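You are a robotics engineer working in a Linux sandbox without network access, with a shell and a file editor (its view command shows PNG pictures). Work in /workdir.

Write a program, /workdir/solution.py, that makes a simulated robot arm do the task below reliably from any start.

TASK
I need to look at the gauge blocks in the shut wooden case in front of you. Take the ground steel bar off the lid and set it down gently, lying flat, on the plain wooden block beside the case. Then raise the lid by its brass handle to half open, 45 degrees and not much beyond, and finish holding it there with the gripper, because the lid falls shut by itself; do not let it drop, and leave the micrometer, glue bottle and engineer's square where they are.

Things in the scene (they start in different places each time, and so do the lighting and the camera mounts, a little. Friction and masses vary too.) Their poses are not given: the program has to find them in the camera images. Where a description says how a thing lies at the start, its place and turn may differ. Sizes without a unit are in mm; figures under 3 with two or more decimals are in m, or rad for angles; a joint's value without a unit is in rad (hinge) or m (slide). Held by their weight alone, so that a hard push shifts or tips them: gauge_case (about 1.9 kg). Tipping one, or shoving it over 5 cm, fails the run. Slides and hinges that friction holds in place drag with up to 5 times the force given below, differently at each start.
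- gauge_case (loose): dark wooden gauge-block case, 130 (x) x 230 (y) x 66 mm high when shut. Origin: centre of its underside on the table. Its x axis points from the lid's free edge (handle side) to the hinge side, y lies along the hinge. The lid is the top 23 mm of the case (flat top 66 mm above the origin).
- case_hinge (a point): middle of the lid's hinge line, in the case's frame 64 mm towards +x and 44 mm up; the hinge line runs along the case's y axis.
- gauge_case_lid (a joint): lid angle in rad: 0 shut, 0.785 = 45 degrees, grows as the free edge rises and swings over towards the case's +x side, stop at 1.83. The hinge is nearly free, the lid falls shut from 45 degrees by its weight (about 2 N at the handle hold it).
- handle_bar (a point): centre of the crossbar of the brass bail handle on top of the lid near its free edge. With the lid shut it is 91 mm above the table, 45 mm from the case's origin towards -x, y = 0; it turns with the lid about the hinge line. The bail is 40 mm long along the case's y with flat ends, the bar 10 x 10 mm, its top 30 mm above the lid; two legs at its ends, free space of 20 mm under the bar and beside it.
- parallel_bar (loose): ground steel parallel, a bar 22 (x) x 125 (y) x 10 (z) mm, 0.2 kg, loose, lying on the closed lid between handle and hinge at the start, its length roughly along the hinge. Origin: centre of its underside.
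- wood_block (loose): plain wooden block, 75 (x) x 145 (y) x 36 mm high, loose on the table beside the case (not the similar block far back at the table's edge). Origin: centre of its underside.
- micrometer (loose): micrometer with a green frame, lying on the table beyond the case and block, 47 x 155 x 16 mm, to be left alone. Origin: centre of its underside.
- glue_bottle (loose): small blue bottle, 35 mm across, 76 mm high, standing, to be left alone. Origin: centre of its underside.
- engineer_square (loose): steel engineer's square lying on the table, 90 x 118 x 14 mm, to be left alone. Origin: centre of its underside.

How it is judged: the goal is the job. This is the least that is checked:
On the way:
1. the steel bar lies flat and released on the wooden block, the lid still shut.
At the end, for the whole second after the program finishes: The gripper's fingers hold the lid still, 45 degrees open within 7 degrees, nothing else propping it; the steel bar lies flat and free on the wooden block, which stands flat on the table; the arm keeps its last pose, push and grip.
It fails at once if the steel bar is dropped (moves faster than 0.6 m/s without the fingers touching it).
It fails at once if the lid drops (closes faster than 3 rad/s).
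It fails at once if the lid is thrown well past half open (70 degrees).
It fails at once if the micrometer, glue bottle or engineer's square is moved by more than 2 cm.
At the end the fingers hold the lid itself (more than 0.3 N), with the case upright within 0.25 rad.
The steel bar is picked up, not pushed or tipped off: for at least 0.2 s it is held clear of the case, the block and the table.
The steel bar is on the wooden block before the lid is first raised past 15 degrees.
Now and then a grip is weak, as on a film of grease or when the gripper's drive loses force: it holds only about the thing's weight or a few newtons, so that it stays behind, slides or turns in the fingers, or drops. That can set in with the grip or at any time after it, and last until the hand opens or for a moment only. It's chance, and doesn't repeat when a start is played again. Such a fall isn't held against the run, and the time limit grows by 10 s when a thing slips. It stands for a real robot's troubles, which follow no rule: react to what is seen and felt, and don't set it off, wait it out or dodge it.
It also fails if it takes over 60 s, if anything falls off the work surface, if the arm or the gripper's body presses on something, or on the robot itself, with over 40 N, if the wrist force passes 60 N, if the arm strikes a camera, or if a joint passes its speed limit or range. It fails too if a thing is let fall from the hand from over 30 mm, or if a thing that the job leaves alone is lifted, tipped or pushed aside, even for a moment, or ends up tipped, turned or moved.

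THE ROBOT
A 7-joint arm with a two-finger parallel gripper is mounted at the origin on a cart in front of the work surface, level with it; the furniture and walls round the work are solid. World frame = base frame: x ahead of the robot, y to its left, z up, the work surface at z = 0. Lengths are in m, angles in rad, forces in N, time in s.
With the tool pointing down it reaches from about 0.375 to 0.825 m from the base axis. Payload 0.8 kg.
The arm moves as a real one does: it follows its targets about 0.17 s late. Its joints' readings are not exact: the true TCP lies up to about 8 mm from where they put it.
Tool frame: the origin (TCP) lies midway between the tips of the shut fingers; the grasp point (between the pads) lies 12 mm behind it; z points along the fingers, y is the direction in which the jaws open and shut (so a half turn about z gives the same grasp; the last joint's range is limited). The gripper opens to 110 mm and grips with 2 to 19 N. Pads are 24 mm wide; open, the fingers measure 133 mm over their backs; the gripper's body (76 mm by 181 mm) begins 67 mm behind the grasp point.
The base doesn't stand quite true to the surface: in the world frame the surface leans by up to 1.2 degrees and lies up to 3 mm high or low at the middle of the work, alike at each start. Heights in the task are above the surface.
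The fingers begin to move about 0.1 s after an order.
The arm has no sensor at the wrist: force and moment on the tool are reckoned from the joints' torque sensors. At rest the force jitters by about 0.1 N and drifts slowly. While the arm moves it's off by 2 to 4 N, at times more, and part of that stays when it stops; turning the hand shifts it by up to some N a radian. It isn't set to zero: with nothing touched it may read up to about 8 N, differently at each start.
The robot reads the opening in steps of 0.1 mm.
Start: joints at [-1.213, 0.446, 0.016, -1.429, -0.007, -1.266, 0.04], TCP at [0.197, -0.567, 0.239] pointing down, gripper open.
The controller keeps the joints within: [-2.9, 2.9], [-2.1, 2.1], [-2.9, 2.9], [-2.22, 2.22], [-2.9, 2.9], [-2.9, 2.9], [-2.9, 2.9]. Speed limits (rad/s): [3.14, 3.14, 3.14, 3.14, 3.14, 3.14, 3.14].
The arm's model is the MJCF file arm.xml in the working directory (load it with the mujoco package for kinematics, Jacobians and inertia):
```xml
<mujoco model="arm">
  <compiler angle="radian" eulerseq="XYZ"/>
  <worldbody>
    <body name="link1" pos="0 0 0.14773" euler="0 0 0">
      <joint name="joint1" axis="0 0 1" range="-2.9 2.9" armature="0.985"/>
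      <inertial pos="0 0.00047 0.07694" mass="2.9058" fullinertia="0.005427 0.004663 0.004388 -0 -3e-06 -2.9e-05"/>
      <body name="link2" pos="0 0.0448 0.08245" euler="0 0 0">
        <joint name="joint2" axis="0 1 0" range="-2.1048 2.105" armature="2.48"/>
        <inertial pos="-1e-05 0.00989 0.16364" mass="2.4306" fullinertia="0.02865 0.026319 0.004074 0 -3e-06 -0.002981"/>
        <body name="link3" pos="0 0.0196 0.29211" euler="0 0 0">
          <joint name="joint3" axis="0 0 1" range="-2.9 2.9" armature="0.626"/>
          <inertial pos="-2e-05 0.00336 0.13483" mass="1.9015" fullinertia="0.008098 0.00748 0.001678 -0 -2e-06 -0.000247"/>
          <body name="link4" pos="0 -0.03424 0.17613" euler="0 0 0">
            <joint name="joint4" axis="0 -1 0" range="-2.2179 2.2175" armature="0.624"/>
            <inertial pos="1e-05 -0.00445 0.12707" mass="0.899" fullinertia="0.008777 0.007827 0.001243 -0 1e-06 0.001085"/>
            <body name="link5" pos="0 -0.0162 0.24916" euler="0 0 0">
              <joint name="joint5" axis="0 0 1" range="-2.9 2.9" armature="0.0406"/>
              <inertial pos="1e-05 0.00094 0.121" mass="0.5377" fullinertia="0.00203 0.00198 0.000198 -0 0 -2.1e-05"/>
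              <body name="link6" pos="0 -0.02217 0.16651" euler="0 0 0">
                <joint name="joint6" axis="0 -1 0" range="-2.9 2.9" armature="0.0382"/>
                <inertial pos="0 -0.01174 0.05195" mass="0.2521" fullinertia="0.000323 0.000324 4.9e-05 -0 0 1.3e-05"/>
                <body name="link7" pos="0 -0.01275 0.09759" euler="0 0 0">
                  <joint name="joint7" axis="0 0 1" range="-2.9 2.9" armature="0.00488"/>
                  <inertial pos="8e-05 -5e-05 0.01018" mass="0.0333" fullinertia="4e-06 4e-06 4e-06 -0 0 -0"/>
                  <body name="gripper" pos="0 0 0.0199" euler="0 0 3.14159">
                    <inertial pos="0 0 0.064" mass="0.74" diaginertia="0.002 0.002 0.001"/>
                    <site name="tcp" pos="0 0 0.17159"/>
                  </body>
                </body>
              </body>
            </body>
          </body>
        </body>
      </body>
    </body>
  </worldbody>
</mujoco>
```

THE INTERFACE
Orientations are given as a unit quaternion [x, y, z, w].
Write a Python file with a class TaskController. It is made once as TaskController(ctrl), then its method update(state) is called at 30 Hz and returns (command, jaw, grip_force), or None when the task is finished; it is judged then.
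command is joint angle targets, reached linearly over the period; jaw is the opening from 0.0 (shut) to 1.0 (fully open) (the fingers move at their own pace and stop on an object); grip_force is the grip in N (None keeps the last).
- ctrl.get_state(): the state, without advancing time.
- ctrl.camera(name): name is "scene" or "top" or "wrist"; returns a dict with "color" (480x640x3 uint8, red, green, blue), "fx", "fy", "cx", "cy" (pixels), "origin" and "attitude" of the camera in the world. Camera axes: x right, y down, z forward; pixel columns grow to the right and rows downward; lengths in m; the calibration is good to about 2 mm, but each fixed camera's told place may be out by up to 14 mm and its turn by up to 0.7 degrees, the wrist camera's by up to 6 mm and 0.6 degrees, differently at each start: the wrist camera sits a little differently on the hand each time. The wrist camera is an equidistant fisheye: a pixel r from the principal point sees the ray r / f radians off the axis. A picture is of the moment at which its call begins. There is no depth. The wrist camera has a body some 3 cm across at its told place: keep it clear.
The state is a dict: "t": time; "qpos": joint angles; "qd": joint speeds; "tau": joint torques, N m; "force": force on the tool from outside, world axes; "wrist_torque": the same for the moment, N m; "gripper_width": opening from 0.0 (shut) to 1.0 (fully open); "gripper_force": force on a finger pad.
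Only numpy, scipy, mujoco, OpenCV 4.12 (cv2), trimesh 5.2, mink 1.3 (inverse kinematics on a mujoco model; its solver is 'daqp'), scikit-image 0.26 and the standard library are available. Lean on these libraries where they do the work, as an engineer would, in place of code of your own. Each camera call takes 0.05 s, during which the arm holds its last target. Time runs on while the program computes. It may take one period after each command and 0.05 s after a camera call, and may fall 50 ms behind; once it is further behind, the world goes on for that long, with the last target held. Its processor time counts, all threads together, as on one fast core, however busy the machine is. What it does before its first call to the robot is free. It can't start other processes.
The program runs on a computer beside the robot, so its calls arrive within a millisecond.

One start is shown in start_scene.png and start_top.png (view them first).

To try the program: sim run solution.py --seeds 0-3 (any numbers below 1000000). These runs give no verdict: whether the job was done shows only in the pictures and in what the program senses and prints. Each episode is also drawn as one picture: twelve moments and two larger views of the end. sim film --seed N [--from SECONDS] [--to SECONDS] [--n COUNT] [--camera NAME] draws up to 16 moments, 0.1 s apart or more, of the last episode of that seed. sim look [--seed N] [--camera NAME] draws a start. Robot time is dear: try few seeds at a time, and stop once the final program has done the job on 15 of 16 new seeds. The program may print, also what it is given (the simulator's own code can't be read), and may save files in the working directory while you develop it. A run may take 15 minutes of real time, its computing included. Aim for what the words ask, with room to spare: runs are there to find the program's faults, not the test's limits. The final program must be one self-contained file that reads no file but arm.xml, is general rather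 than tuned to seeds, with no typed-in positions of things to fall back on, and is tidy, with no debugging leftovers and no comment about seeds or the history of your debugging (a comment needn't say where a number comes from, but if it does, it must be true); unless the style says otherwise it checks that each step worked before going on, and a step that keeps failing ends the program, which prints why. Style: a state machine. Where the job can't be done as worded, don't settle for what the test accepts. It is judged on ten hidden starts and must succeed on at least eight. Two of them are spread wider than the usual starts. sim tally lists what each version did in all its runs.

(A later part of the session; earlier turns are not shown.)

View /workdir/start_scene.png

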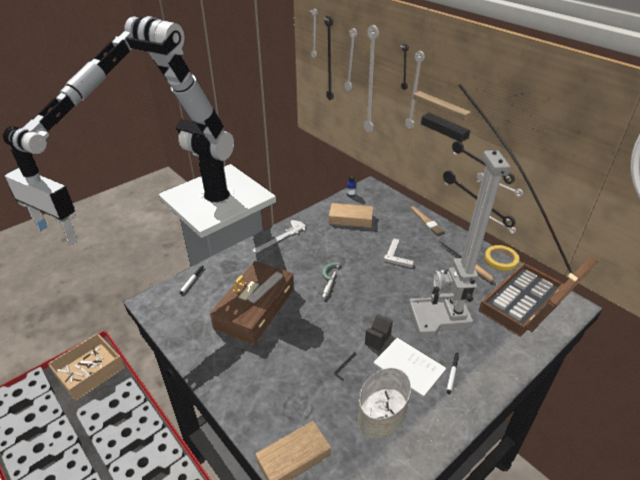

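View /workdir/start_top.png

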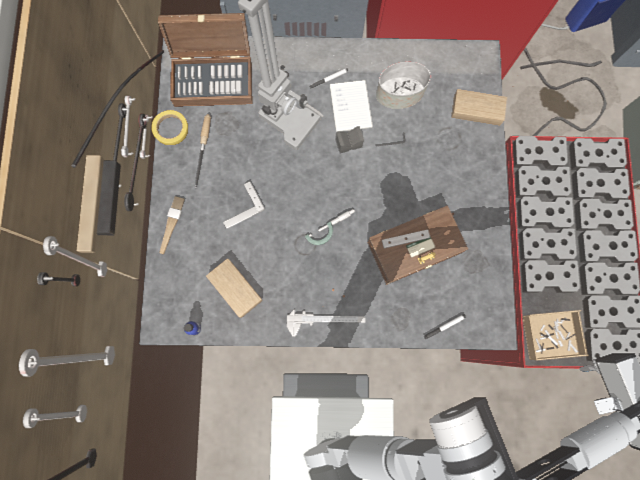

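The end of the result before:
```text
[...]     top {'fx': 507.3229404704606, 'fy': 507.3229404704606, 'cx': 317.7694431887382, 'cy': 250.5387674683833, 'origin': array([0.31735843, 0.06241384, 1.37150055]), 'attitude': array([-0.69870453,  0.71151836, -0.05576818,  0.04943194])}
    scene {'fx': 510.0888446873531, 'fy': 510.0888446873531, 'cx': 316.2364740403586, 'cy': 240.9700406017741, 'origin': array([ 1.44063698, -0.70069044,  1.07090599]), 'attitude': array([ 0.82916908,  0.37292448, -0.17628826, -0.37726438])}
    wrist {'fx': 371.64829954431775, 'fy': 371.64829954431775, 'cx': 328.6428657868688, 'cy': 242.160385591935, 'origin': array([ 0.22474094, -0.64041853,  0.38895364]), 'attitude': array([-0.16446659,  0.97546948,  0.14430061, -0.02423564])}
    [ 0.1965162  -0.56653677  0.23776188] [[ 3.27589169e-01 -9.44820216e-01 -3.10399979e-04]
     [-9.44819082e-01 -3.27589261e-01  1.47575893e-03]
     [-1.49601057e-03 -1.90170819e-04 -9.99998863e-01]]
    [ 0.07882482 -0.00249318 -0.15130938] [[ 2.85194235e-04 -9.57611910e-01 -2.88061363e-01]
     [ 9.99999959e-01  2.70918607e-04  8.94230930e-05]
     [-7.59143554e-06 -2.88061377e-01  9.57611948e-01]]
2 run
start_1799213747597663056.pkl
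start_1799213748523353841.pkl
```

```bash
cd /workdir; cat > base.py <<'E'
import cv2
import mink
import mujoco
import numpy as np
from scipy import ndimage
from scipy.optimize import least_squares
from scipy.spatial.transform import Rotation, Slerp

cv2.setNumThreads(1)
DT = 1 / 30

def pose(position=(0, 0, 0), rotation=np.eye(3)):
    out = np.eye(4)
    out[:3, :3], out[:3, 3] = rotation, position
    return out

def turn(axis, angle):
    return Rotation.from_euler(axis, angle).as_matrix()

def apply(frame, points):
    return np.asarray(points) @ frame[:3, :3].T + frame[:3, 3]

DOWN = np.diag([1.0, -1.0, -1.0])

class View:
    def __init__(self, shot, fisheye, frame=None):
        self.rgb = shot["color"].astype(np.float32)
        self.focal = np.array([shot["fx"], shot["fy"]])
        self.centre = np.array([shot["cx"], shot["cy"]])
        self.fisheye = fisheye
        self.frame = pose(shot["origin"], Rotation.from_quat(shot["attitude"]).as_matrix()) if frame is None else frame

    def project(self, points):
        p = apply(np.linalg.inv(self.frame), points)
        if self.fisheye:
            r = np.maximum(np.linalg.norm(p[..., :2], axis=-1, keepdims=True), 1e-9)
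            return self.centre + self.focal * p[..., :2] / r * np.arctan2(r, p[..., 2:])
        return self.centre + self.focal * p[..., :2] / p[..., 2:]

    def sample(self, pixels):
        return cv2.remap(self.rgb, pixels.astype(np.float32), None, cv2.INTER_LINEAR)

    def rectify(self, plane, half, step):
        x, y = np.meshgrid(*(np.arange(-h, h + step / 2, step) for h in half), indexing="ij")
        grid = np.dstack([x, y, np.zeros_like(x)])
        return self.sample(self.project(apply(plane, grid))), grid

def warmth(rgb):
    return (rgb[..., 0] - rgb[..., 2]) / (rgb[..., 0] + rgb[..., 2] + 10)

def match_rectangle(inside, outside, grid, size, rim, yaws):
    step = grid[1, 0, 0] - grid[0, 0, 0]
    n = int(np.hypot(size[0] / 2 + rim, size[1] / 2 + rim) / step) + 1
    x, y = np.mgrid[-n:n + 1, -n:n + 1] * step
    best = (-np.inf, None)
    for yaw in yaws:
        c, s = np.cos(yaw), np.sin(yaw)
        beyond = np.maximum(abs(c * x + s * y) - size[0] / 2, abs(c * y - s * x) - size[1] / 2)
        score = -1
        for image, kernel in ((inside, beyond < 0), (outside, (beyond > 0) & (beyond < rim))):
            score = score + cv2.filter2D(np.float32(image), -1, np.float32(kernel / kernel.sum()), borderType=cv2.BORDER_CONSTANT)
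        at = np.unravel_index(score.argmax(), score.shape)
        if score[at] > best[0]:
            best = (score[at], pose(grid[at], turn("z", yaw)))
    return best

def survey(view, size, tan):
    plane = pose((0.58, 0, size[2]))
    rgb, grid = view.rectify(plane, (0.36, 0.62), 0.004)
    rgb = rgb * (128 / np.median(rgb, axis=(0, 1)))
    yellow = (rgb[..., 1] - rgb[..., 2]) / np.maximum(rgb[..., 0] - rgb[..., 2], 1)
    wood = warmth(rgb) > 0.1
    mine = wood & (abs(yellow - tan) < 0.12)
    score, f = match_rectangle(mine, ~wood, grid, size, 0.03, np.radians(np.arange(-90, 90, 4)))
    return score, plane @ f, rgb, yellow, wood

class Arm:
    def __init__(self, q):
        model = mujoco.MjModel.from_xml_path("arm.xml")
        self.goal = mink.Configuration(model, q.copy())
        self.real = mink.Configuration(model, q.copy())
        self.task = mink.FrameTask("tcp", "site", 1.0, 0.3)
        self.posture = mink.PostureTask(model, np.array([0, 0, 1, 0, 1, 0, 0]) * 2e-3)
        self.posture.set_target(np.zeros(7))
        self.limits = [mink.ConfigurationLimit(model, min_distance_from_limits=0.04)]
    def fk(self, q):
        self.real.update(q)
        return self.real.get_transform_frame_to_world("tcp", "site").as_matrix()
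    def ik(self, target):
        self.task.set_target(mink.SE3.from_matrix(target))
        for _ in range(3):
            self.goal.integrate_inplace(mink.solve_ik(self.goal, [self.task, self.posture], 1.0, "daqp", damping=1e-4, limits=self.limits), 1.0)
        return self.goal.q
E
cat > t1.py <<'E'
from base import *
import pickle,glob,time
fs=sorted(glob.glob('data/start*'))
d=pickle.load(open(fs[0],'rb'))
outs=[]
for i in range(0,7):
    sh=dict(d['top'])
    if i: sh['color']=cv2.imread(f'pics/look_{i}.png')[...,::-1]
    v=View(sh,False); im=np.ascontiguousarray(sh['color'][...,::-1])
    for size,tan in (((.13,.23,.066),.36),((.075,.145,.036),.6)):
        t=time.time();s,f,rgb,ye,wood=survey(v,size,tan)
        c,_=v.rectify(f,(size[0]/2,size[1]/2),.004); c=c*128/np.median(v.rectify(pose((0.58, 0, size[2])),(0.36, 0.62), 0.004)[0],axis=(0,1)); c=np.median(c,axis=(0,1))
        print(i,round(s,2),f[:3,3].round(3),np.degrees(np.arctan2(f[1,0],f[0,0])).round(),round(time.time()-t,2),c.round(),warmth(c).round(2),((c[1]-c[2])/(c[0]-c[2])).round(2))
A=Arm(d['st']['qpos']); T=A.fk(d['st']['qpos']);t=time.time()
for k in range(100):
    T=pose(rotation=turn('z',.012))@T;q=A.ik(T)
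print(time.time()-t,q,A.fk(q)-T)
E
python t1.py
```

```text
0 0.67 [ 0.604 -0.144  0.066] 2.0 0.27 [139. 110.  89.] 0.21 0.41
0 0.94 [0.592 0.216 0.036] -2.0 0.36 [198. 176. 145.] 0.15 0.59
1 0.67 [ 0.604 -0.144  0.066] 2.0 0.25 [139. 110.  89.] 0.21 0.41
1 0.94 [0.592 0.216 0.036] -2.0 0.38 [198. 176. 145.] 0.15 0.59
2 0.72 [0.528 0.236 0.066] -2.0 0.27 [134. 107.  88.] 0.2 0.43
2 0.93 [ 0.592 -0.152  0.036] -50.0 0.39 [186. 166. 137.] 0.15 0.58
3 0.71 [ 0.512 -0.192  0.066] -18.0 0.3 [136. 108.  89.] 0.2 0.42
3 0.95 [0.536 0.16  0.036] -42.0 0.41 [191. 169. 140.] 0.15 0.59
4 0.72 [0.44  0.184 0.066] -6.0 0.25 [140. 111.  91.] 0.2 0.41
4 0.96 [ 0.432 -0.176  0.036] -46.0 0.37 [195. 174. 144.] 0.15 0.59
5 0.72 [ 0.496 -0.272  0.066] -18.0 0.27 [138. 110.  90.] 0.2 0.42
5 0.94 [0.58  0.148 0.036] 34.0 0.38 [192. 172. 142.] 0.14 0.59
6 0.78 [0.472 0.144 0.066] 10.0 0.26 [138. 112.  95.] 0.18 0.41
6 0.96 [ 0.48  -0.148  0.036] -38.0 0.37 [194. 173. 143.] 0.15 0.58
0.025992155075073242 [-0.04118753  0.4410186   0.05666098 -1.43731701 -0.02507527 -1.26545178
  0.05468561] [[-1.40809919e-08 -4.16799303e-07  9.18160727e-07 -8.59700546e-08]
 [-4.16687751e-07  1.54904971e-08  1.91712581e-07 -6.51327656e-08]
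 [ 9.10350963e-07 -2.24963313e-07 -1.31867472e-09  1.66188237e-07]
 [ 0.00000000e+00  0.00000000e+00  0.00000000e+00  0.00000000e+00]]
```

```bash
cd /workdir; cat base.py > probe1.py; cat >> probe1.py <<'E'
import pickle,time
class TaskController:
    def __init__(s,c):
        s.c=c; s.st=c.get_state(); s.arm=Arm(s.st['qpos']); s.T=s.arm.fk(s.st['qpos']); s.jaw=1.0; s.g=s.run(); s.shots=[]; s.log=[]
    def update(s,st):
        s.st=st
        try: next(s.g)
        except StopIteration:
            pickle.dump((s.shots,s.log),open(f'data/p1_{time.time_ns()}.pkl','wb')); return None
        q=s.arm.ik(s.T); s.log.append((st,q,s.T.copy()))
        return q,s.jaw,15.
    def move(s,T,d):
        A=s.T.copy(); sl=Slerp([0,1],Rotation.from_matrix([A[:3,:3],T[:3,:3]])); n=int(d*30)
        for i in range(1,n+1):
            u=i/n;u=u**3*(10-15*u+6*u*u);u=min(u,1); s.T=pose(A[:3,3]*(1-u)+u*T[:3,3],sl(u).as_matrix()); yield
        for i in range(15): yield
    def shot(s,tag,n='wrist'):
        st=s.c.get_state(); sh=s.c.camera(n); sh['tag']=tag; sh['st']=st; sh['tool']=s.arm.fk(st['qpos']); s.shots.append(sh)
        print(tag,round(st['t'],2),((sh['tool']-s.T)[:3,3]*1e3).round(1),st['force'].round(1),st['gripper_width']*110); return sh
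    def run(s):
        v=View(s.shot('top','top'),False)
        case=survey(v,(.13,.23,.066),.4)[1]; block=survey(v,(.075,.145,.036),.6)[1]
        s.shots[0]['case']=case; s.shots[0]['block']=block
        s.shot('j110')
        s.jaw=40/110
        for i in range(40): yield
        s.shot('j40'); s.jaw=0
        for i in range(25): yield
        s.shot('j0'); s.jaw=1
        yield from s.move(block@pose((-.07,0,.10),DOWN),3)
        s.shot('block')
        yield from s.move(case@pose((-.07,0,.09),DOWN),1.6)
        s.shot('case')
        for a in (-1.4,0,1.4):
            yield from s.move(case@pose((0,0,.07),turn('z',a)@DOWN),1.4)
            s.shot('case')
        s.jaw=40/110
        yield from s.move(case@pose((0.02,0,.045),turn('z',a)@DOWN),1.0)
        s.shot('case')
        yield from s.move(case@pose((-.045,0,.055),DOWN),1.5)
        s.shot('case'); s.shot('scene','scene')
E
sim run probe1.py --seeds 1-3; cat > mont.py <<'E'
import cv2,numpy as np
def mont(ims,name='m.png',w=3):
    ims=[np.ascontiguousarray(i) for i in ims]
    while len(ims)%w: ims.append(ims[0]*0)
    cv2.imwrite(name,np.vstack([np.hstack(ims[i:i+w]) for i in range(0,len(ims),w)])[...,::-1])
E
python -c "
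from mont import *
import pickle,glob
sh,_=pickle.load(open(sorted(glob.glob('data/p1*'))[0],'rb'))
mont([s['color'] for s in sh])"
```

View /workdir/m.png

```text
seed 1: ran (19.4 s, 0.53 s of it while the program computed)
  peaks (forces smoothed over 0.04 s; joint_speed as a share of its limit): {'wrist_N': 0.81, 'joint_speed': 0.56}
  printed:
    top 0.0 [0. 0. 0.] [-0.2 -2.7 -0.7] 109.98397669337217
    j110 0.58 [-0.   0.   0.3] [-0.3 -3.  -0.7] 109.98397669337217
    j40 1.97 [-0.  0.  0.] [-0.2 -2.4  0.3] 39.99417334304443
    j0 2.85 [ 0. -0.  0.] [-0.2 -2.3  0.2] 0.5127458120903131
    block 6.4 [-0.  -0.2  0. ] [-1.1  1.1 -0.5] 109.98397669337217
    case 8.55 [ 0.1  0.3 -0.1] [0.8 1.7 0.6] 109.98397669337217
    case 10.5 [ 1.9 -0.4  0.4] [ 1.  -1.9  0.2] 109.98397669337217
    case 12.45 [-0.3  0.2  0.1] [1.  0.2 0.3] 109.98397669337217
    case 14.4 [-0.1  0.1  0.1] [-2.   3.6 -1. ] 109.98397669337217
    case 15.95 [ 0.  -0.   0.1] [-2.4  2.3 -1.4] 39.99417334304443
    case 18.0 [ 0.3 -0.2  0. ] [ 1.1  2.4 -0.4] 39.99417334304443
    scene 18.05 [ 0.2 -0.2  0. ] [ 1.   2.4 -0.6] 39.99417334304443
seed 2: ran (19.37 s, 0.5 s of it while the program computed)
  peaks (forces smoothed over 0.04 s; joint_speed as a share of its limit): {'wrist_N': 0.8, 'joint_speed': 0.55}
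  printed:
    top 0.0 [0. 0. 0.] [-0.1 -0.  -2.4] 109.98397669337217
    j110 0.55 [-0.   0.   0.2] [-0.2 -0.2 -2.2] 109.98397669337217
    j40 1.93 [-0.  0.  0.] [-0.2 -0.7 -1.7] 39.99417334304443
    j0 2.82 [-0. -0.  0.] [-0.1 -0.8 -1.8] 0.5127458120903131
    block 6.37 [-0.1 -0.2  0. ] [-0.  -0.7 -1.6] 109.98397669337217
    case 8.52 [-0.  -0.4 -0.1] [ 0.   0.3 -2.1] 109.98397669337217
    case 10.47 [1.6 0.7 0.4] [-0.3 -1.6 -3.8] 109.98397669337217
    case 12.42 [-0.3 -0.   0.1] [ 1.  -0.3 -2.6] 109.98397669337217
    case 14.37 [-0.1 -0.   0.1] [-0.5  1.  -3.6] 109.98397669337217
    case 15.92 [ 0.3 -0.6  0.1] [-2.   2.2 -0.9] 39.99417334304443
    case 17.97 [ 0.5 -0.   0. ] [ 0.3  0.2 -3. ] 39.99417334304443
    scene 18.02 [ 0.4 -0.1  0. ] [ 0.3  0.1 -2.9] 39.99417334304443
seed 3: ran (19.38 s, 0.52 s of it while the program computed)
  peaks (forces smoothed over 0.04 s; joint_speed as a share of its limit): {'wrist_N': 0.79, 'joint_speed': 0.55}
  printed:
    top 0.0 [0. 0. 0.] [1.1 0.8 1.7] 109.98397669337217
    j110 0.57 [-0.   0.   0.2] [1.1 0.5 2. ] 109.98397669337217
    j40 1.95 [-0.  0.  0.] [ 0.6 -0.3  0.7] 39.99417334304443
    j0 2.83 [ 0. -0. -0.] [ 0.5 -0.2  0.4] 0.5127458120903131
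    block 6.38 [-0.1 -0.2  0. ] [0.9 0.9 0.1] 109.98397669337217
    case 8.53 [ 0.1  0.3 -0.2] [-0.4 -0.2 -0.8] 109.98397669337217
    case 10.48 [ 2.  -0.7  0.4] [-0.5 -0.2 -0. ] 109.98397669337217
    case 12.43 [-0.2  0.2  0. ] [ 0.2  0.1 -0.2] 109.98397669337217
    case 14.38 [-0.1  0.1  0.1] [-0.5  0.5 -0.1] 109.98397669337217
    case 15.93 [ 0.  -0.   0.1] [ 0.4 -1.1  0.4] 39.99417334304443
    case 17.98 [ 0.3 -0.2  0. ] [1.2 0.9 0.3] 39.99417334304443
    scene 18.03 [ 0.2 -0.2  0. ] [1.1 0.8 0.3] 39.99417334304443
seed 1 drawn, picture: /workdir/pics/film_5_1.png
seed 2 drawn, picture: /workdir/pics/film_5_2.png
seed 3 drawn, picture: /workdir/pics/film_5_3.png
3 run
```

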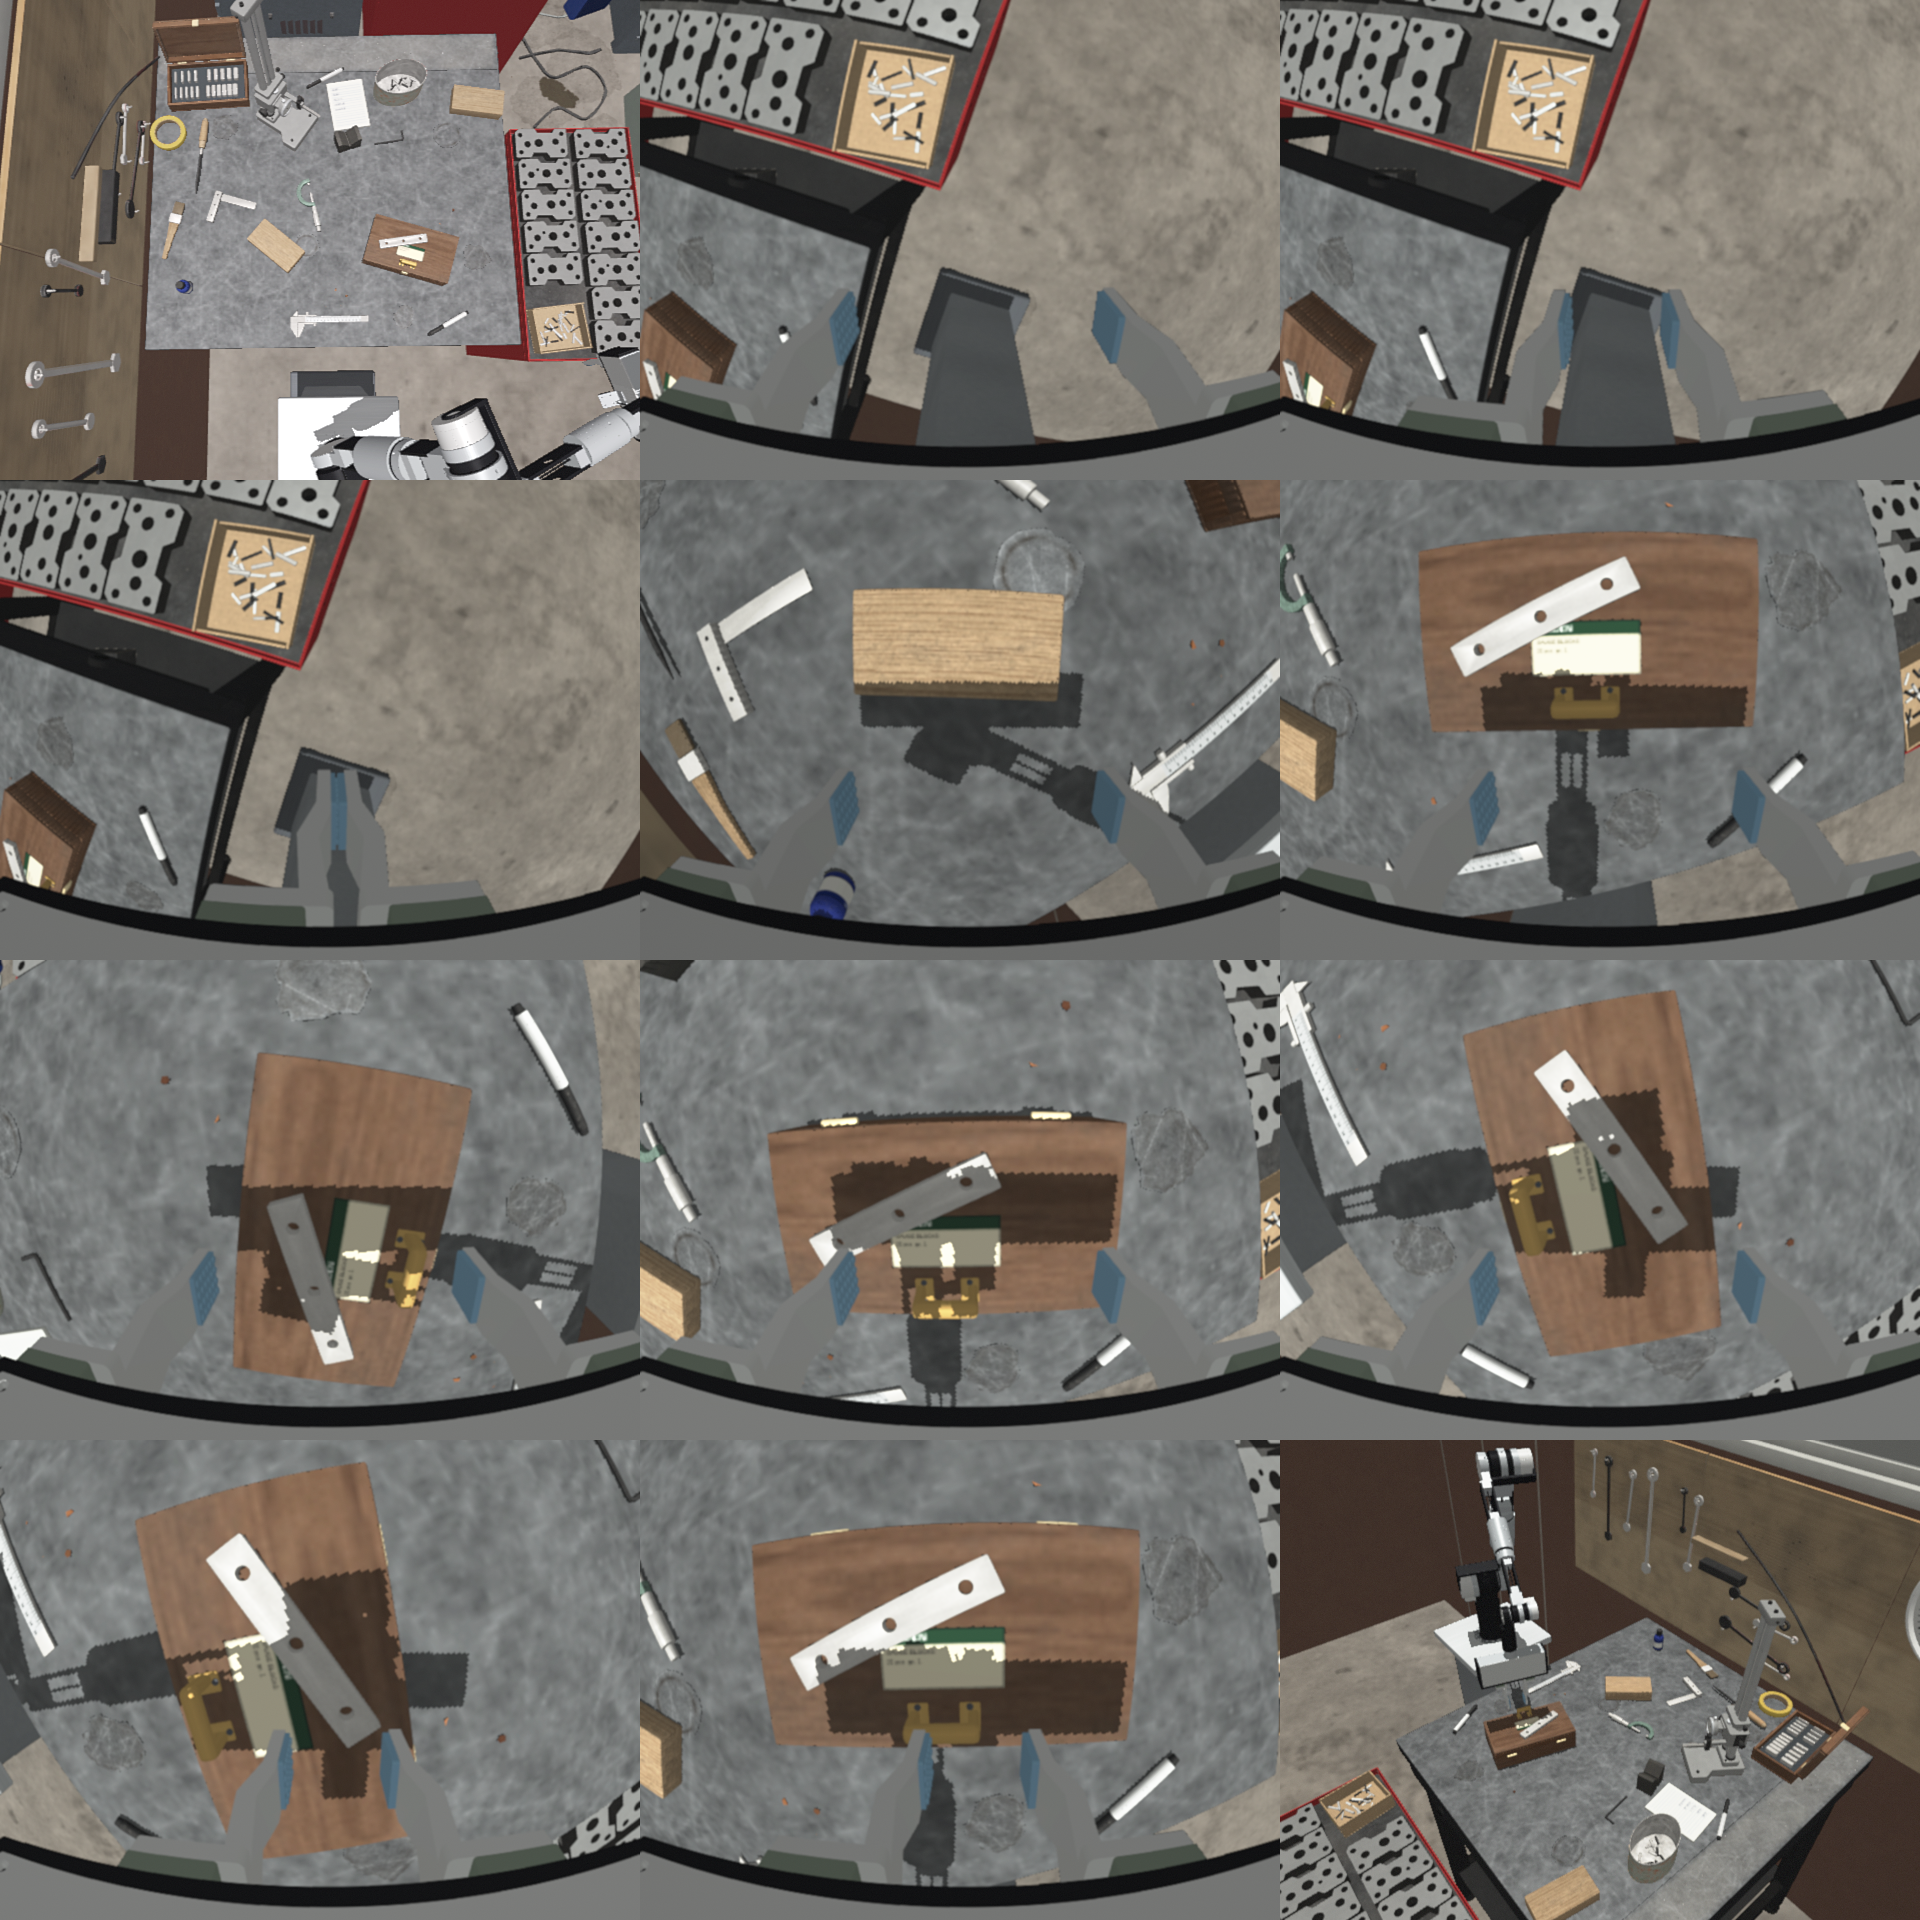

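```bash
cd /workdir; cat > t2.py <<'E'
from base import *
from mont import *
import pickle,glob
P=[pickle.load(open(f,'rb')) for f in sorted(glob.glob('data/p1*'))]
ims=[]
for sh,_ in P:
    for k in (5,9,10):
        w=warmth(sh[k]['color'].astype(np.float32))
        ims.append(cv2.applyColorMap(np.uint8(np.clip((w+.3)/.9*255,0,255)),cv2.COLORMAP_TURBO)[...,::-1])
    for k in (1,4,5,6,8):
        v=View(sh[k],True); M=np.linalg.inv(sh[k]['tool'])@v.frame; print((M[:3,3]*1e3).round(2),np.degrees(Rotation.from_matrix(M[:3,:3]).as_rotvec()).round(2))
mont(ims)
ims=[]
for sh,_ in P:
    v=View(sh[1],True); im=cv2.resize(sh[1]['color'][270:390,160:520],None,fx=4,fy=4,interpolation=cv2.INTER_CUBIC)
    pts=np.array([(x,y,z) for x in(-.012,.012) for y in (-.055,.055) for z in (0,-.024)])
    for p in v.project(apply(sh[1]['tool'],pts)): cv2.circle(im,tuple(((p+.5-[160,270])*4).astype(int).tolist()),3,(255,0,0),-1)
    ims.append(im)
mont(ims,'m2.png',1)
E
python t2.py
```

View /workdir/m.png

View /workdir/m2.png

```text
[  78.83   -2.49 -151.31] [-13.14 -13.14  89.29]
[  78.83   -2.5  -151.31] [-13.14 -13.14  89.29]
[  78.83   -2.49 -151.31] [-13.14 -13.14  89.28]
[  78.83   -2.49 -151.31] [-13.14 -13.14  89.29]
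[  78.83   -2.49 -151.31] [-13.14 -13.14  89.29]
[  78.82   -2.49 -151.31] [-13.14 -13.14  89.29]
[  78.82   -2.49 -151.31] [-13.14 -13.14  89.29]
[  78.83   -2.5  -151.31] [-13.14 -13.14  89.28]
[  78.82   -2.49 -151.31] [-13.14 -13.14  89.28]
[  78.83   -2.49 -151.31] [-13.14 -13.14  89.28]
[  78.83   -2.5  -151.3 ] [-13.14 -13.14  89.28]
[  78.83   -2.5  -151.3 ] [-13.14 -13.14  89.29]
[  78.83   -2.5  -151.3 ] [-13.14 -13.14  89.29]
[  78.83   -2.5  -151.3 ] [-13.14 -13.14  89.28]
[  78.83   -2.5  -151.3 ] [-13.14 -13.14  89.29]
```

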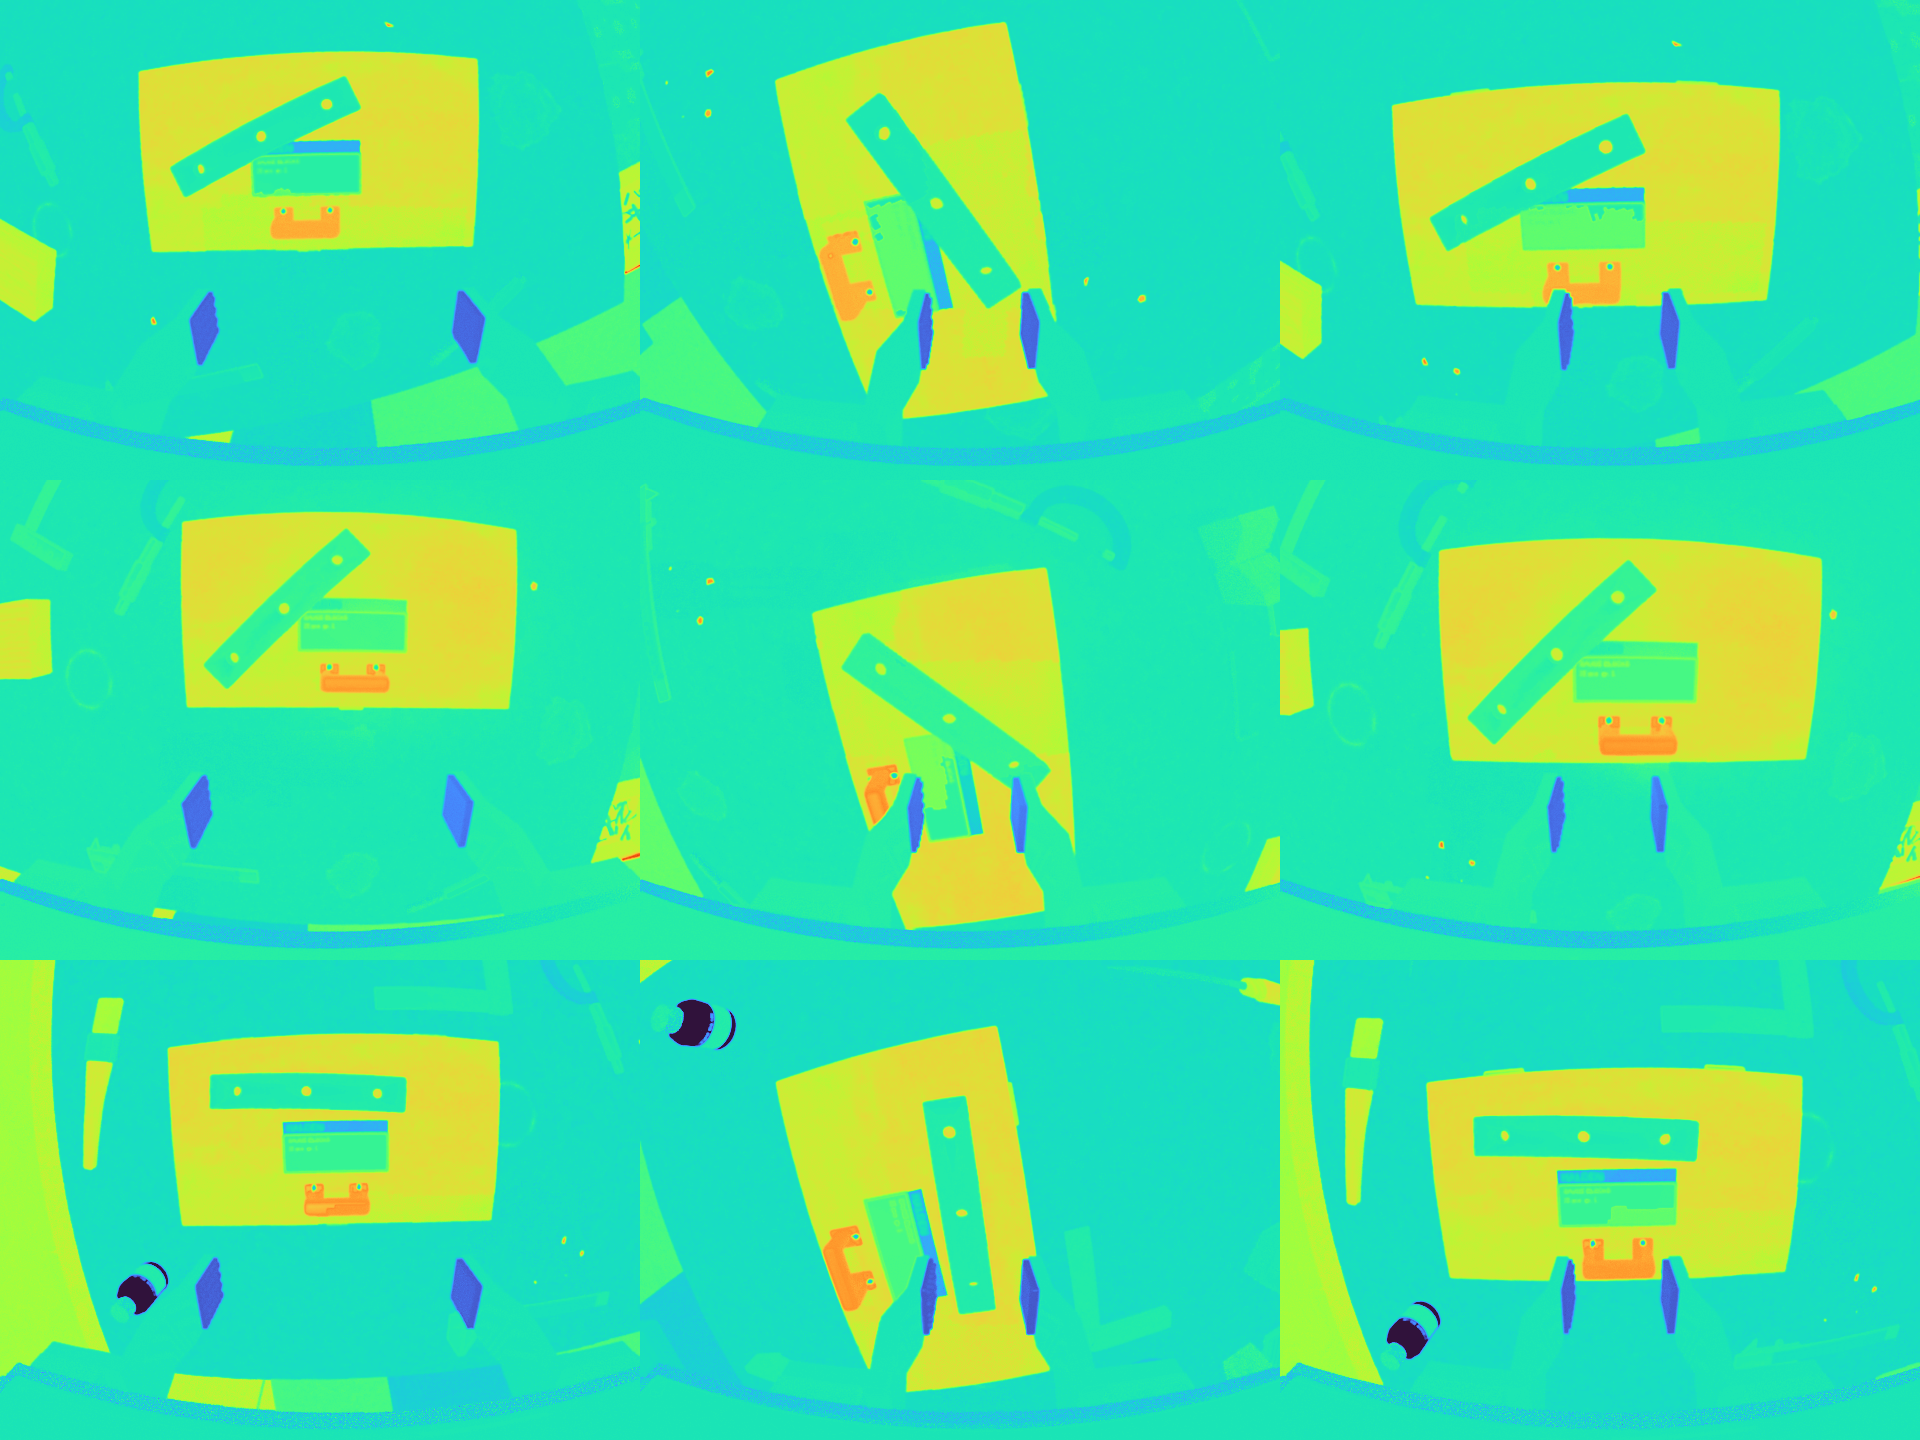

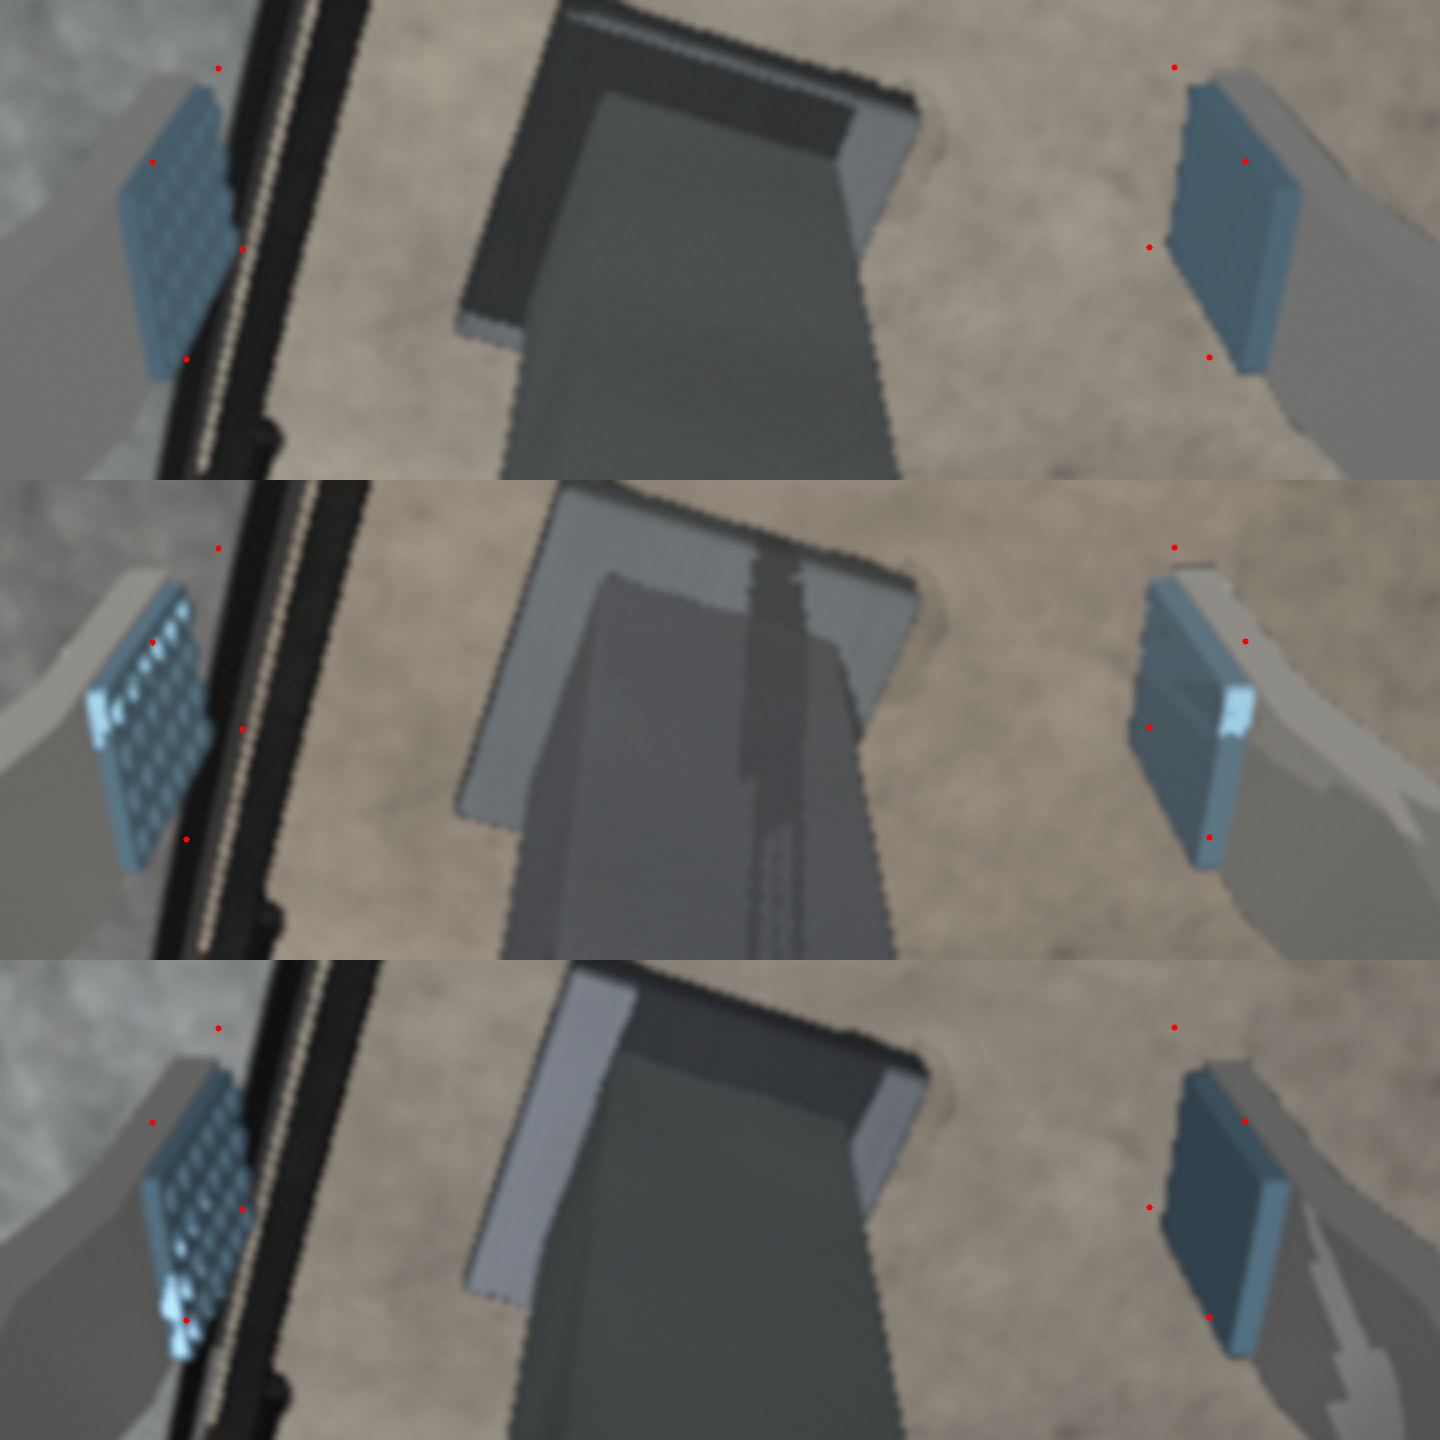

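```bash
cd /workdir; cat > fit.py <<'E'
from base import *
import itertools
def box(size, centre=(0,0,0)): return np.array(centre,float), np.array(size)/2
def nudge(d): return pose(d[:3], Rotation.from_rotvec(d[3:]).as_matrix())
def outline(view, frame, size, spacing):
    half=np.array(size)/2
    eye = apply(np.linalg.inv(frame), view.frame[:3, 3])
    points, along = [], []
    for k in range(3):
        i, j = (k + 1) % 3, (k + 2) % 3
        for a, b in itertools.product((-1, 1), repeat=2):
            if (a * eye[i] > half[i]) != (b * eye[j] > half[j]):
                n = int(size[k] / spacing)
                p = np.zeros((n, 3))
                p[:, i], p[:, j], p[:, k] = a * half[i], b * half[j], np.linspace(-half[k], half[k], n + 2)[1:-1]
                points.append(p); along.append(np.tile(np.eye(3)[k], (n, 1)))
    points, along = np.vstack(points), np.vstack(along)
    px = view.project(apply(frame, points))
    normal = (view.project(apply(frame, points + 1e-3 * along)) - px) @ [[0, 1], [-1, 0]]
    normal /= np.linalg.norm(normal, axis=1, keepdims=True)
    inner = view.project(apply(frame, points * along))
    normal *= np.sign(np.sum(normal * (px - inner), axis=1, keepdims=True))
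    return points, px, normal
def edges(view, px, normal, reach, kind):
    if kind=='steel': normal=-normal
    t = np.arange(-reach - 3, reach + 3.1, .5)
    rgb = view.sample(px[:, None] + t[:, None] * normal[:, None])
    if kind=='pad': rgb=rgb[...,::-1]
    w = warmth(rgb)
    step = w[:, 3:-9] - w[:, 9:-3]
    k = np.argmax(step * (1 - .5 * abs(t[6:-6]) / reach), axis=1)
    rows = np.arange(len(px))
    ok = step[rows, k] > .06
    c = rgb[rows[:, None], k[:, None] + np.arange(13)]
    amount = (warmth(c) - warmth(c[:, -1:])) * (c[..., 0] + c[..., 2] + 10)
    amount = np.clip(amount / np.maximum(amount[:, :1], 1), 0, 1.1)
    at = t[k] + .5 * (amount.sum(1) - .5)
    return px + at[:, None] * normal, ok
def fit(parts, sigma, reaches=(20,8,3,3)):
    sigma=np.array(sigma); x=np.zeros(len(sigma))
    for reach in reaches:
        data=[];n=0
        for v,f,size,kind in parts(x*sigma):
            p,px,nm=outline(v,f,size,max(size)/30); e,ok=edges(v,px,nm,reach,kind); data.append((p[ok],e[ok],nm[ok])); n+=len(p)
        def res(x):
            return np.concatenate([np.sum((v.project(apply(f,p))-e)*nm,1) for (v,f,_,_),(p,e,nm) in zip(parts(x*sigma),data)]+[x])
        r=least_squares(res,x,loss='cauchy',f_scale=reach/4,max_nfev=12); x=r.x
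    e=r.fun[:-len(x)]
    return x*sigma,(abs(e)<1).sum()/n,np.median(abs(e)),data
E
cat > t3.py <<'E'
from fit import *
from mont import *
import pickle,glob,time,copy
np.set_printoptions(suppress=True,linewidth=170,precision=2)
P=[pickle.load(open(f,'rb')) for f in sorted(glob.glob('data/p1*'))]
U=np.array([1e3]*3+[57.3]*3)
for sh,_ in P:
    V=[View(s,True) for s in sh]; M=np.linalg.inv(sh[1]['tool'])@V[1].frame
    case=sh[0]['case']@pose((0,0,-.033))
    d,q,e,_=fit(lambda d:[(V[5],case@nudge(d),(.13,.23,.066),'wood')],[.02]*3+[.02,.02,.1],(40,20,8,3)); case=case@nudge(d)
    def parts(d):
        out=[]
        for k in (5,6,7,8,9,10):
            v=copy.copy(V[k]); v.frame=sh[k]['tool']@nudge(d[:6])@M
            out.append((v,case@nudge(d[6:12]),(.13,.23,.066),'wood'))
        return out
    d,q,e,_=fit(parts,[.01]*3+[.02]*3+[.02]*3+[.05]*3)
    print('BA cam',d[:6]*U,q,e,'normal',(case@nudge(d[6:]))[:3,2]*57.3,'z',(case@nudge(d[6:]))[:3,3]*1e3)
    for k in (1,2,4,5,7,10):
        w=sh[k]['st']['gripper_width']*.11
        t=time.time()
        c,q,e,data=fit(lambda d:[(V[k],sh[k]['tool']@np.linalg.inv(nudge(d))@pose((0,s*(w/2+.0015),-.012)),(.024,.003,.024),'pad') for s in (-1,1)],[.01]*3+[.003,.003,.003])
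        print('  pad',k,c*U,q,e,time.time()-t)
        if k==4: C=c
    for k in (5,6,7,8,9,10):
        v=copy.copy(V[k]); v.frame=sh[k]['tool']@nudge(C)@M
        d,q,e,_=fit(lambda d:[(v,case@nudge(d),(.13,.23,.066),'wood')],[.02]*3+[.02,.02,.1]); f=case@nudge(d)
        print('  case',k,f[:3,3]*1e3,f[:2,2]*57.3,np.arctan2(f[1,0],f[0,0])*57.3,q,e)
E
python t3.py
```

```text
BA cam [-0.7  -1.14  1.16 -0.33  0.23  0.01] 0.8697183098591549 0.17717931711048832 normal [ 0.91  0.13 57.29] z [ 538.26 -193.39   34.92]
  pad 1 [ 0.42 -1.13  6.15 -0.   -0.01  0.07] 0.5198412698412699 0.6434331581392139 0.03770017623901367
  pad 2 [ 0.52 -0.96  4.78 -0.68 -0.01  0.03] 0.7420634920634921 0.5329886266086565 0.03886151313781738
  pad 4 [ 0.44 -1.13  6.18 -0.   -0.01  0.1 ] 0.5317460317460317 0.40828852450584646 0.03984951972961426
  pad 5 [ 0.44 -1.12  6.18 -0.01 -0.01  0.1 ] 0.5436507936507936 0.41041469528553076 0.039066314697265625
  pad 7 [ 0.44 -1.13  6.17 -0.01 -0.01  0.09] 0.5317460317460317 0.43652982368784304 0.040784597396850586
  pad 10 [ 0.07 -0.87  4.59 -0.91 -0.    0.02] 0.8888888888888888 0.5713273445340374 0.03635454177856445
  case 5 [ 539.37 -193.14   29.54] [ 0.69 -0.25] -16.844300426002658 0.9782608695652174 0.1644255243743428
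  case 6 [ 538.75 -194.07   29.72] [ 0.49 -0.18] -16.879122952192603 0.9891304347826086 0.09313791877562025
  case 7 [ 538.59 -192.94   29.76] [ 0.62 -0.46] -16.90794013248633 0.7962962962962963 0.30201739502820485
  case 8 [ 538.21 -192.46   29.86] [1.04 0.25] -16.876920832112216 0.9782608695652174 0.12317840974772772
  case 9 [ 538.31 -192.58   30.12] [1.02 0.2 ] -16.86993263992354 0.8043478260869565 0.1238036111838494
  case 10 [ 539.25 -193.45   29.87] [ 0.7  -0.19] -16.894761951684586 0.8695652173913043 0.12980883130033066
BA cam [ 2.04  3.26  1.68 -0.08  0.14  0.21] 0.9094202898550725 0.17125669615869799 normal [ 0.86  0.14 57.29] z [ 618.28 -159.77   31.  ]
  pad 1 [ 3.1   3.13  4.83 -0.02 -0.03  0.18] 0.503968253968254 0.7847039465142784 0.03869819641113281
  pad 2 [ 2.92  3.39  3.64 -0.83 -0.03  0.09] 0.7936507936507936 0.646584912239881 0.04265236854553223
  pad 4 [ 3.11  3.11  4.78  0.   -0.01  0.29] 0.5 0.790411889280075 0.03916478157043457
  pad 5 [ 3.13  3.12  4.79 -0.   -0.01  0.31] 0.503968253968254 0.7674165111657665 0.0417935848236084
  pad 7 [ 0.66  3.14  4.81  0.01  0.02 -0.23] 0.5119047619047619 0.6756430930704935 0.048676490783691406
  pad 10 [ 2.77  3.34  3.43 -0.68 -0.01  0.1 ] 0.7738095238095238 0.6243634174281858 0.04260110855102539
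  case 5 [ 619.2  -159.46   27.64] [1.01 0.05] 1.614218974132718 0.9782608695652174 0.09933353906308905
  case 6 [ 618.65 -160.42   27.72] [ 0.88 -0.24] 1.6176300104684438 0.9239130434782609 0.08924829866133915
  case 7 [ 618.98 -159.32   27.87] [1.04 0.12] 1.6301630472974673 0.8369565217391305 0.0974538551075533
  case 8 [ 618.07 -158.93   27.9 ] [1.05 0.34] 1.6310189083560838 0.9021739130434783 0.11597351176637169
  case 9 [ 618.   -159.04   27.81] [1.13 0.41] 1.6398146302170789 0.8152173913043478 0.13877881419295288
  case 10 [ 619.12 -159.69   27.75] [0.88 0.04] 1.594295958242021 1.0 0.11329419966136182
BA cam [ 3.94 -2.03  0.05  0.19  0.11 -0.38] 0.8908450704225352 0.1688457925344318 normal [ 1.07  0.3  57.29] z [547.75 240.59  28.43]
  pad 1 [ 5.22 -1.94  3.02  0.07 -0.02 -0.31] 0.48412698412698413 1.0905905505162234 0.04694962501525879
  pad 2 [ 5.15 -1.83  1.79 -0.03 -0.01  0.03] 0.7658730158730159 0.5823740261050538 0.04727888107299805
  pad 4 [ 5.22 -1.91  3.27  0.03 -0.02 -0.22] 0.5158730158730159 0.6386537782730697 0.045368194580078125
  pad 5 [ 5.24 -1.87  3.18  0.01 -0.02 -0.22] 0.5119047619047619 0.4170129079030562 0.04439091682434082
  pad 7 [ 2.47 -1.9   3.19  0.04  0.01 -0.88] 0.5277777777777778 0.5517407225280578 0.0423884391784668
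  pad 10 [ 4.73 -1.74  1.65 -0.18 -0.    0.01] 0.8253968253968254 0.6832412807384005 0.044570207595825195
  case 5 [548.93 239.99  25.13] [0.91 0.5 ] -0.5302196100677989 1.0 0.1639223353125685
  case 6 [547.52 239.53  25.14] [1.2  0.07] -0.5630900121067731 1.0 0.10070045340539233
  case 7 [548.14 240.18  25.04] [0.88 0.52] -0.4966538236740428 0.75 0.33718708410440434
  case 8 [548.41 241.72  25.18] [0.81 0.47] -0.5409614757530912 0.9891304347826086 0.11083910148852862
  case 9 [548.44 241.62  25.3 ] [0.65 0.38] -0.5371405030912254 0.8043478260869565 0.1491776872295208
  case 10 [548.9  240.01  25.13] [0.86 0.48] -0.5521674079321935 0.9565217391304348 0.1069976418074809
```

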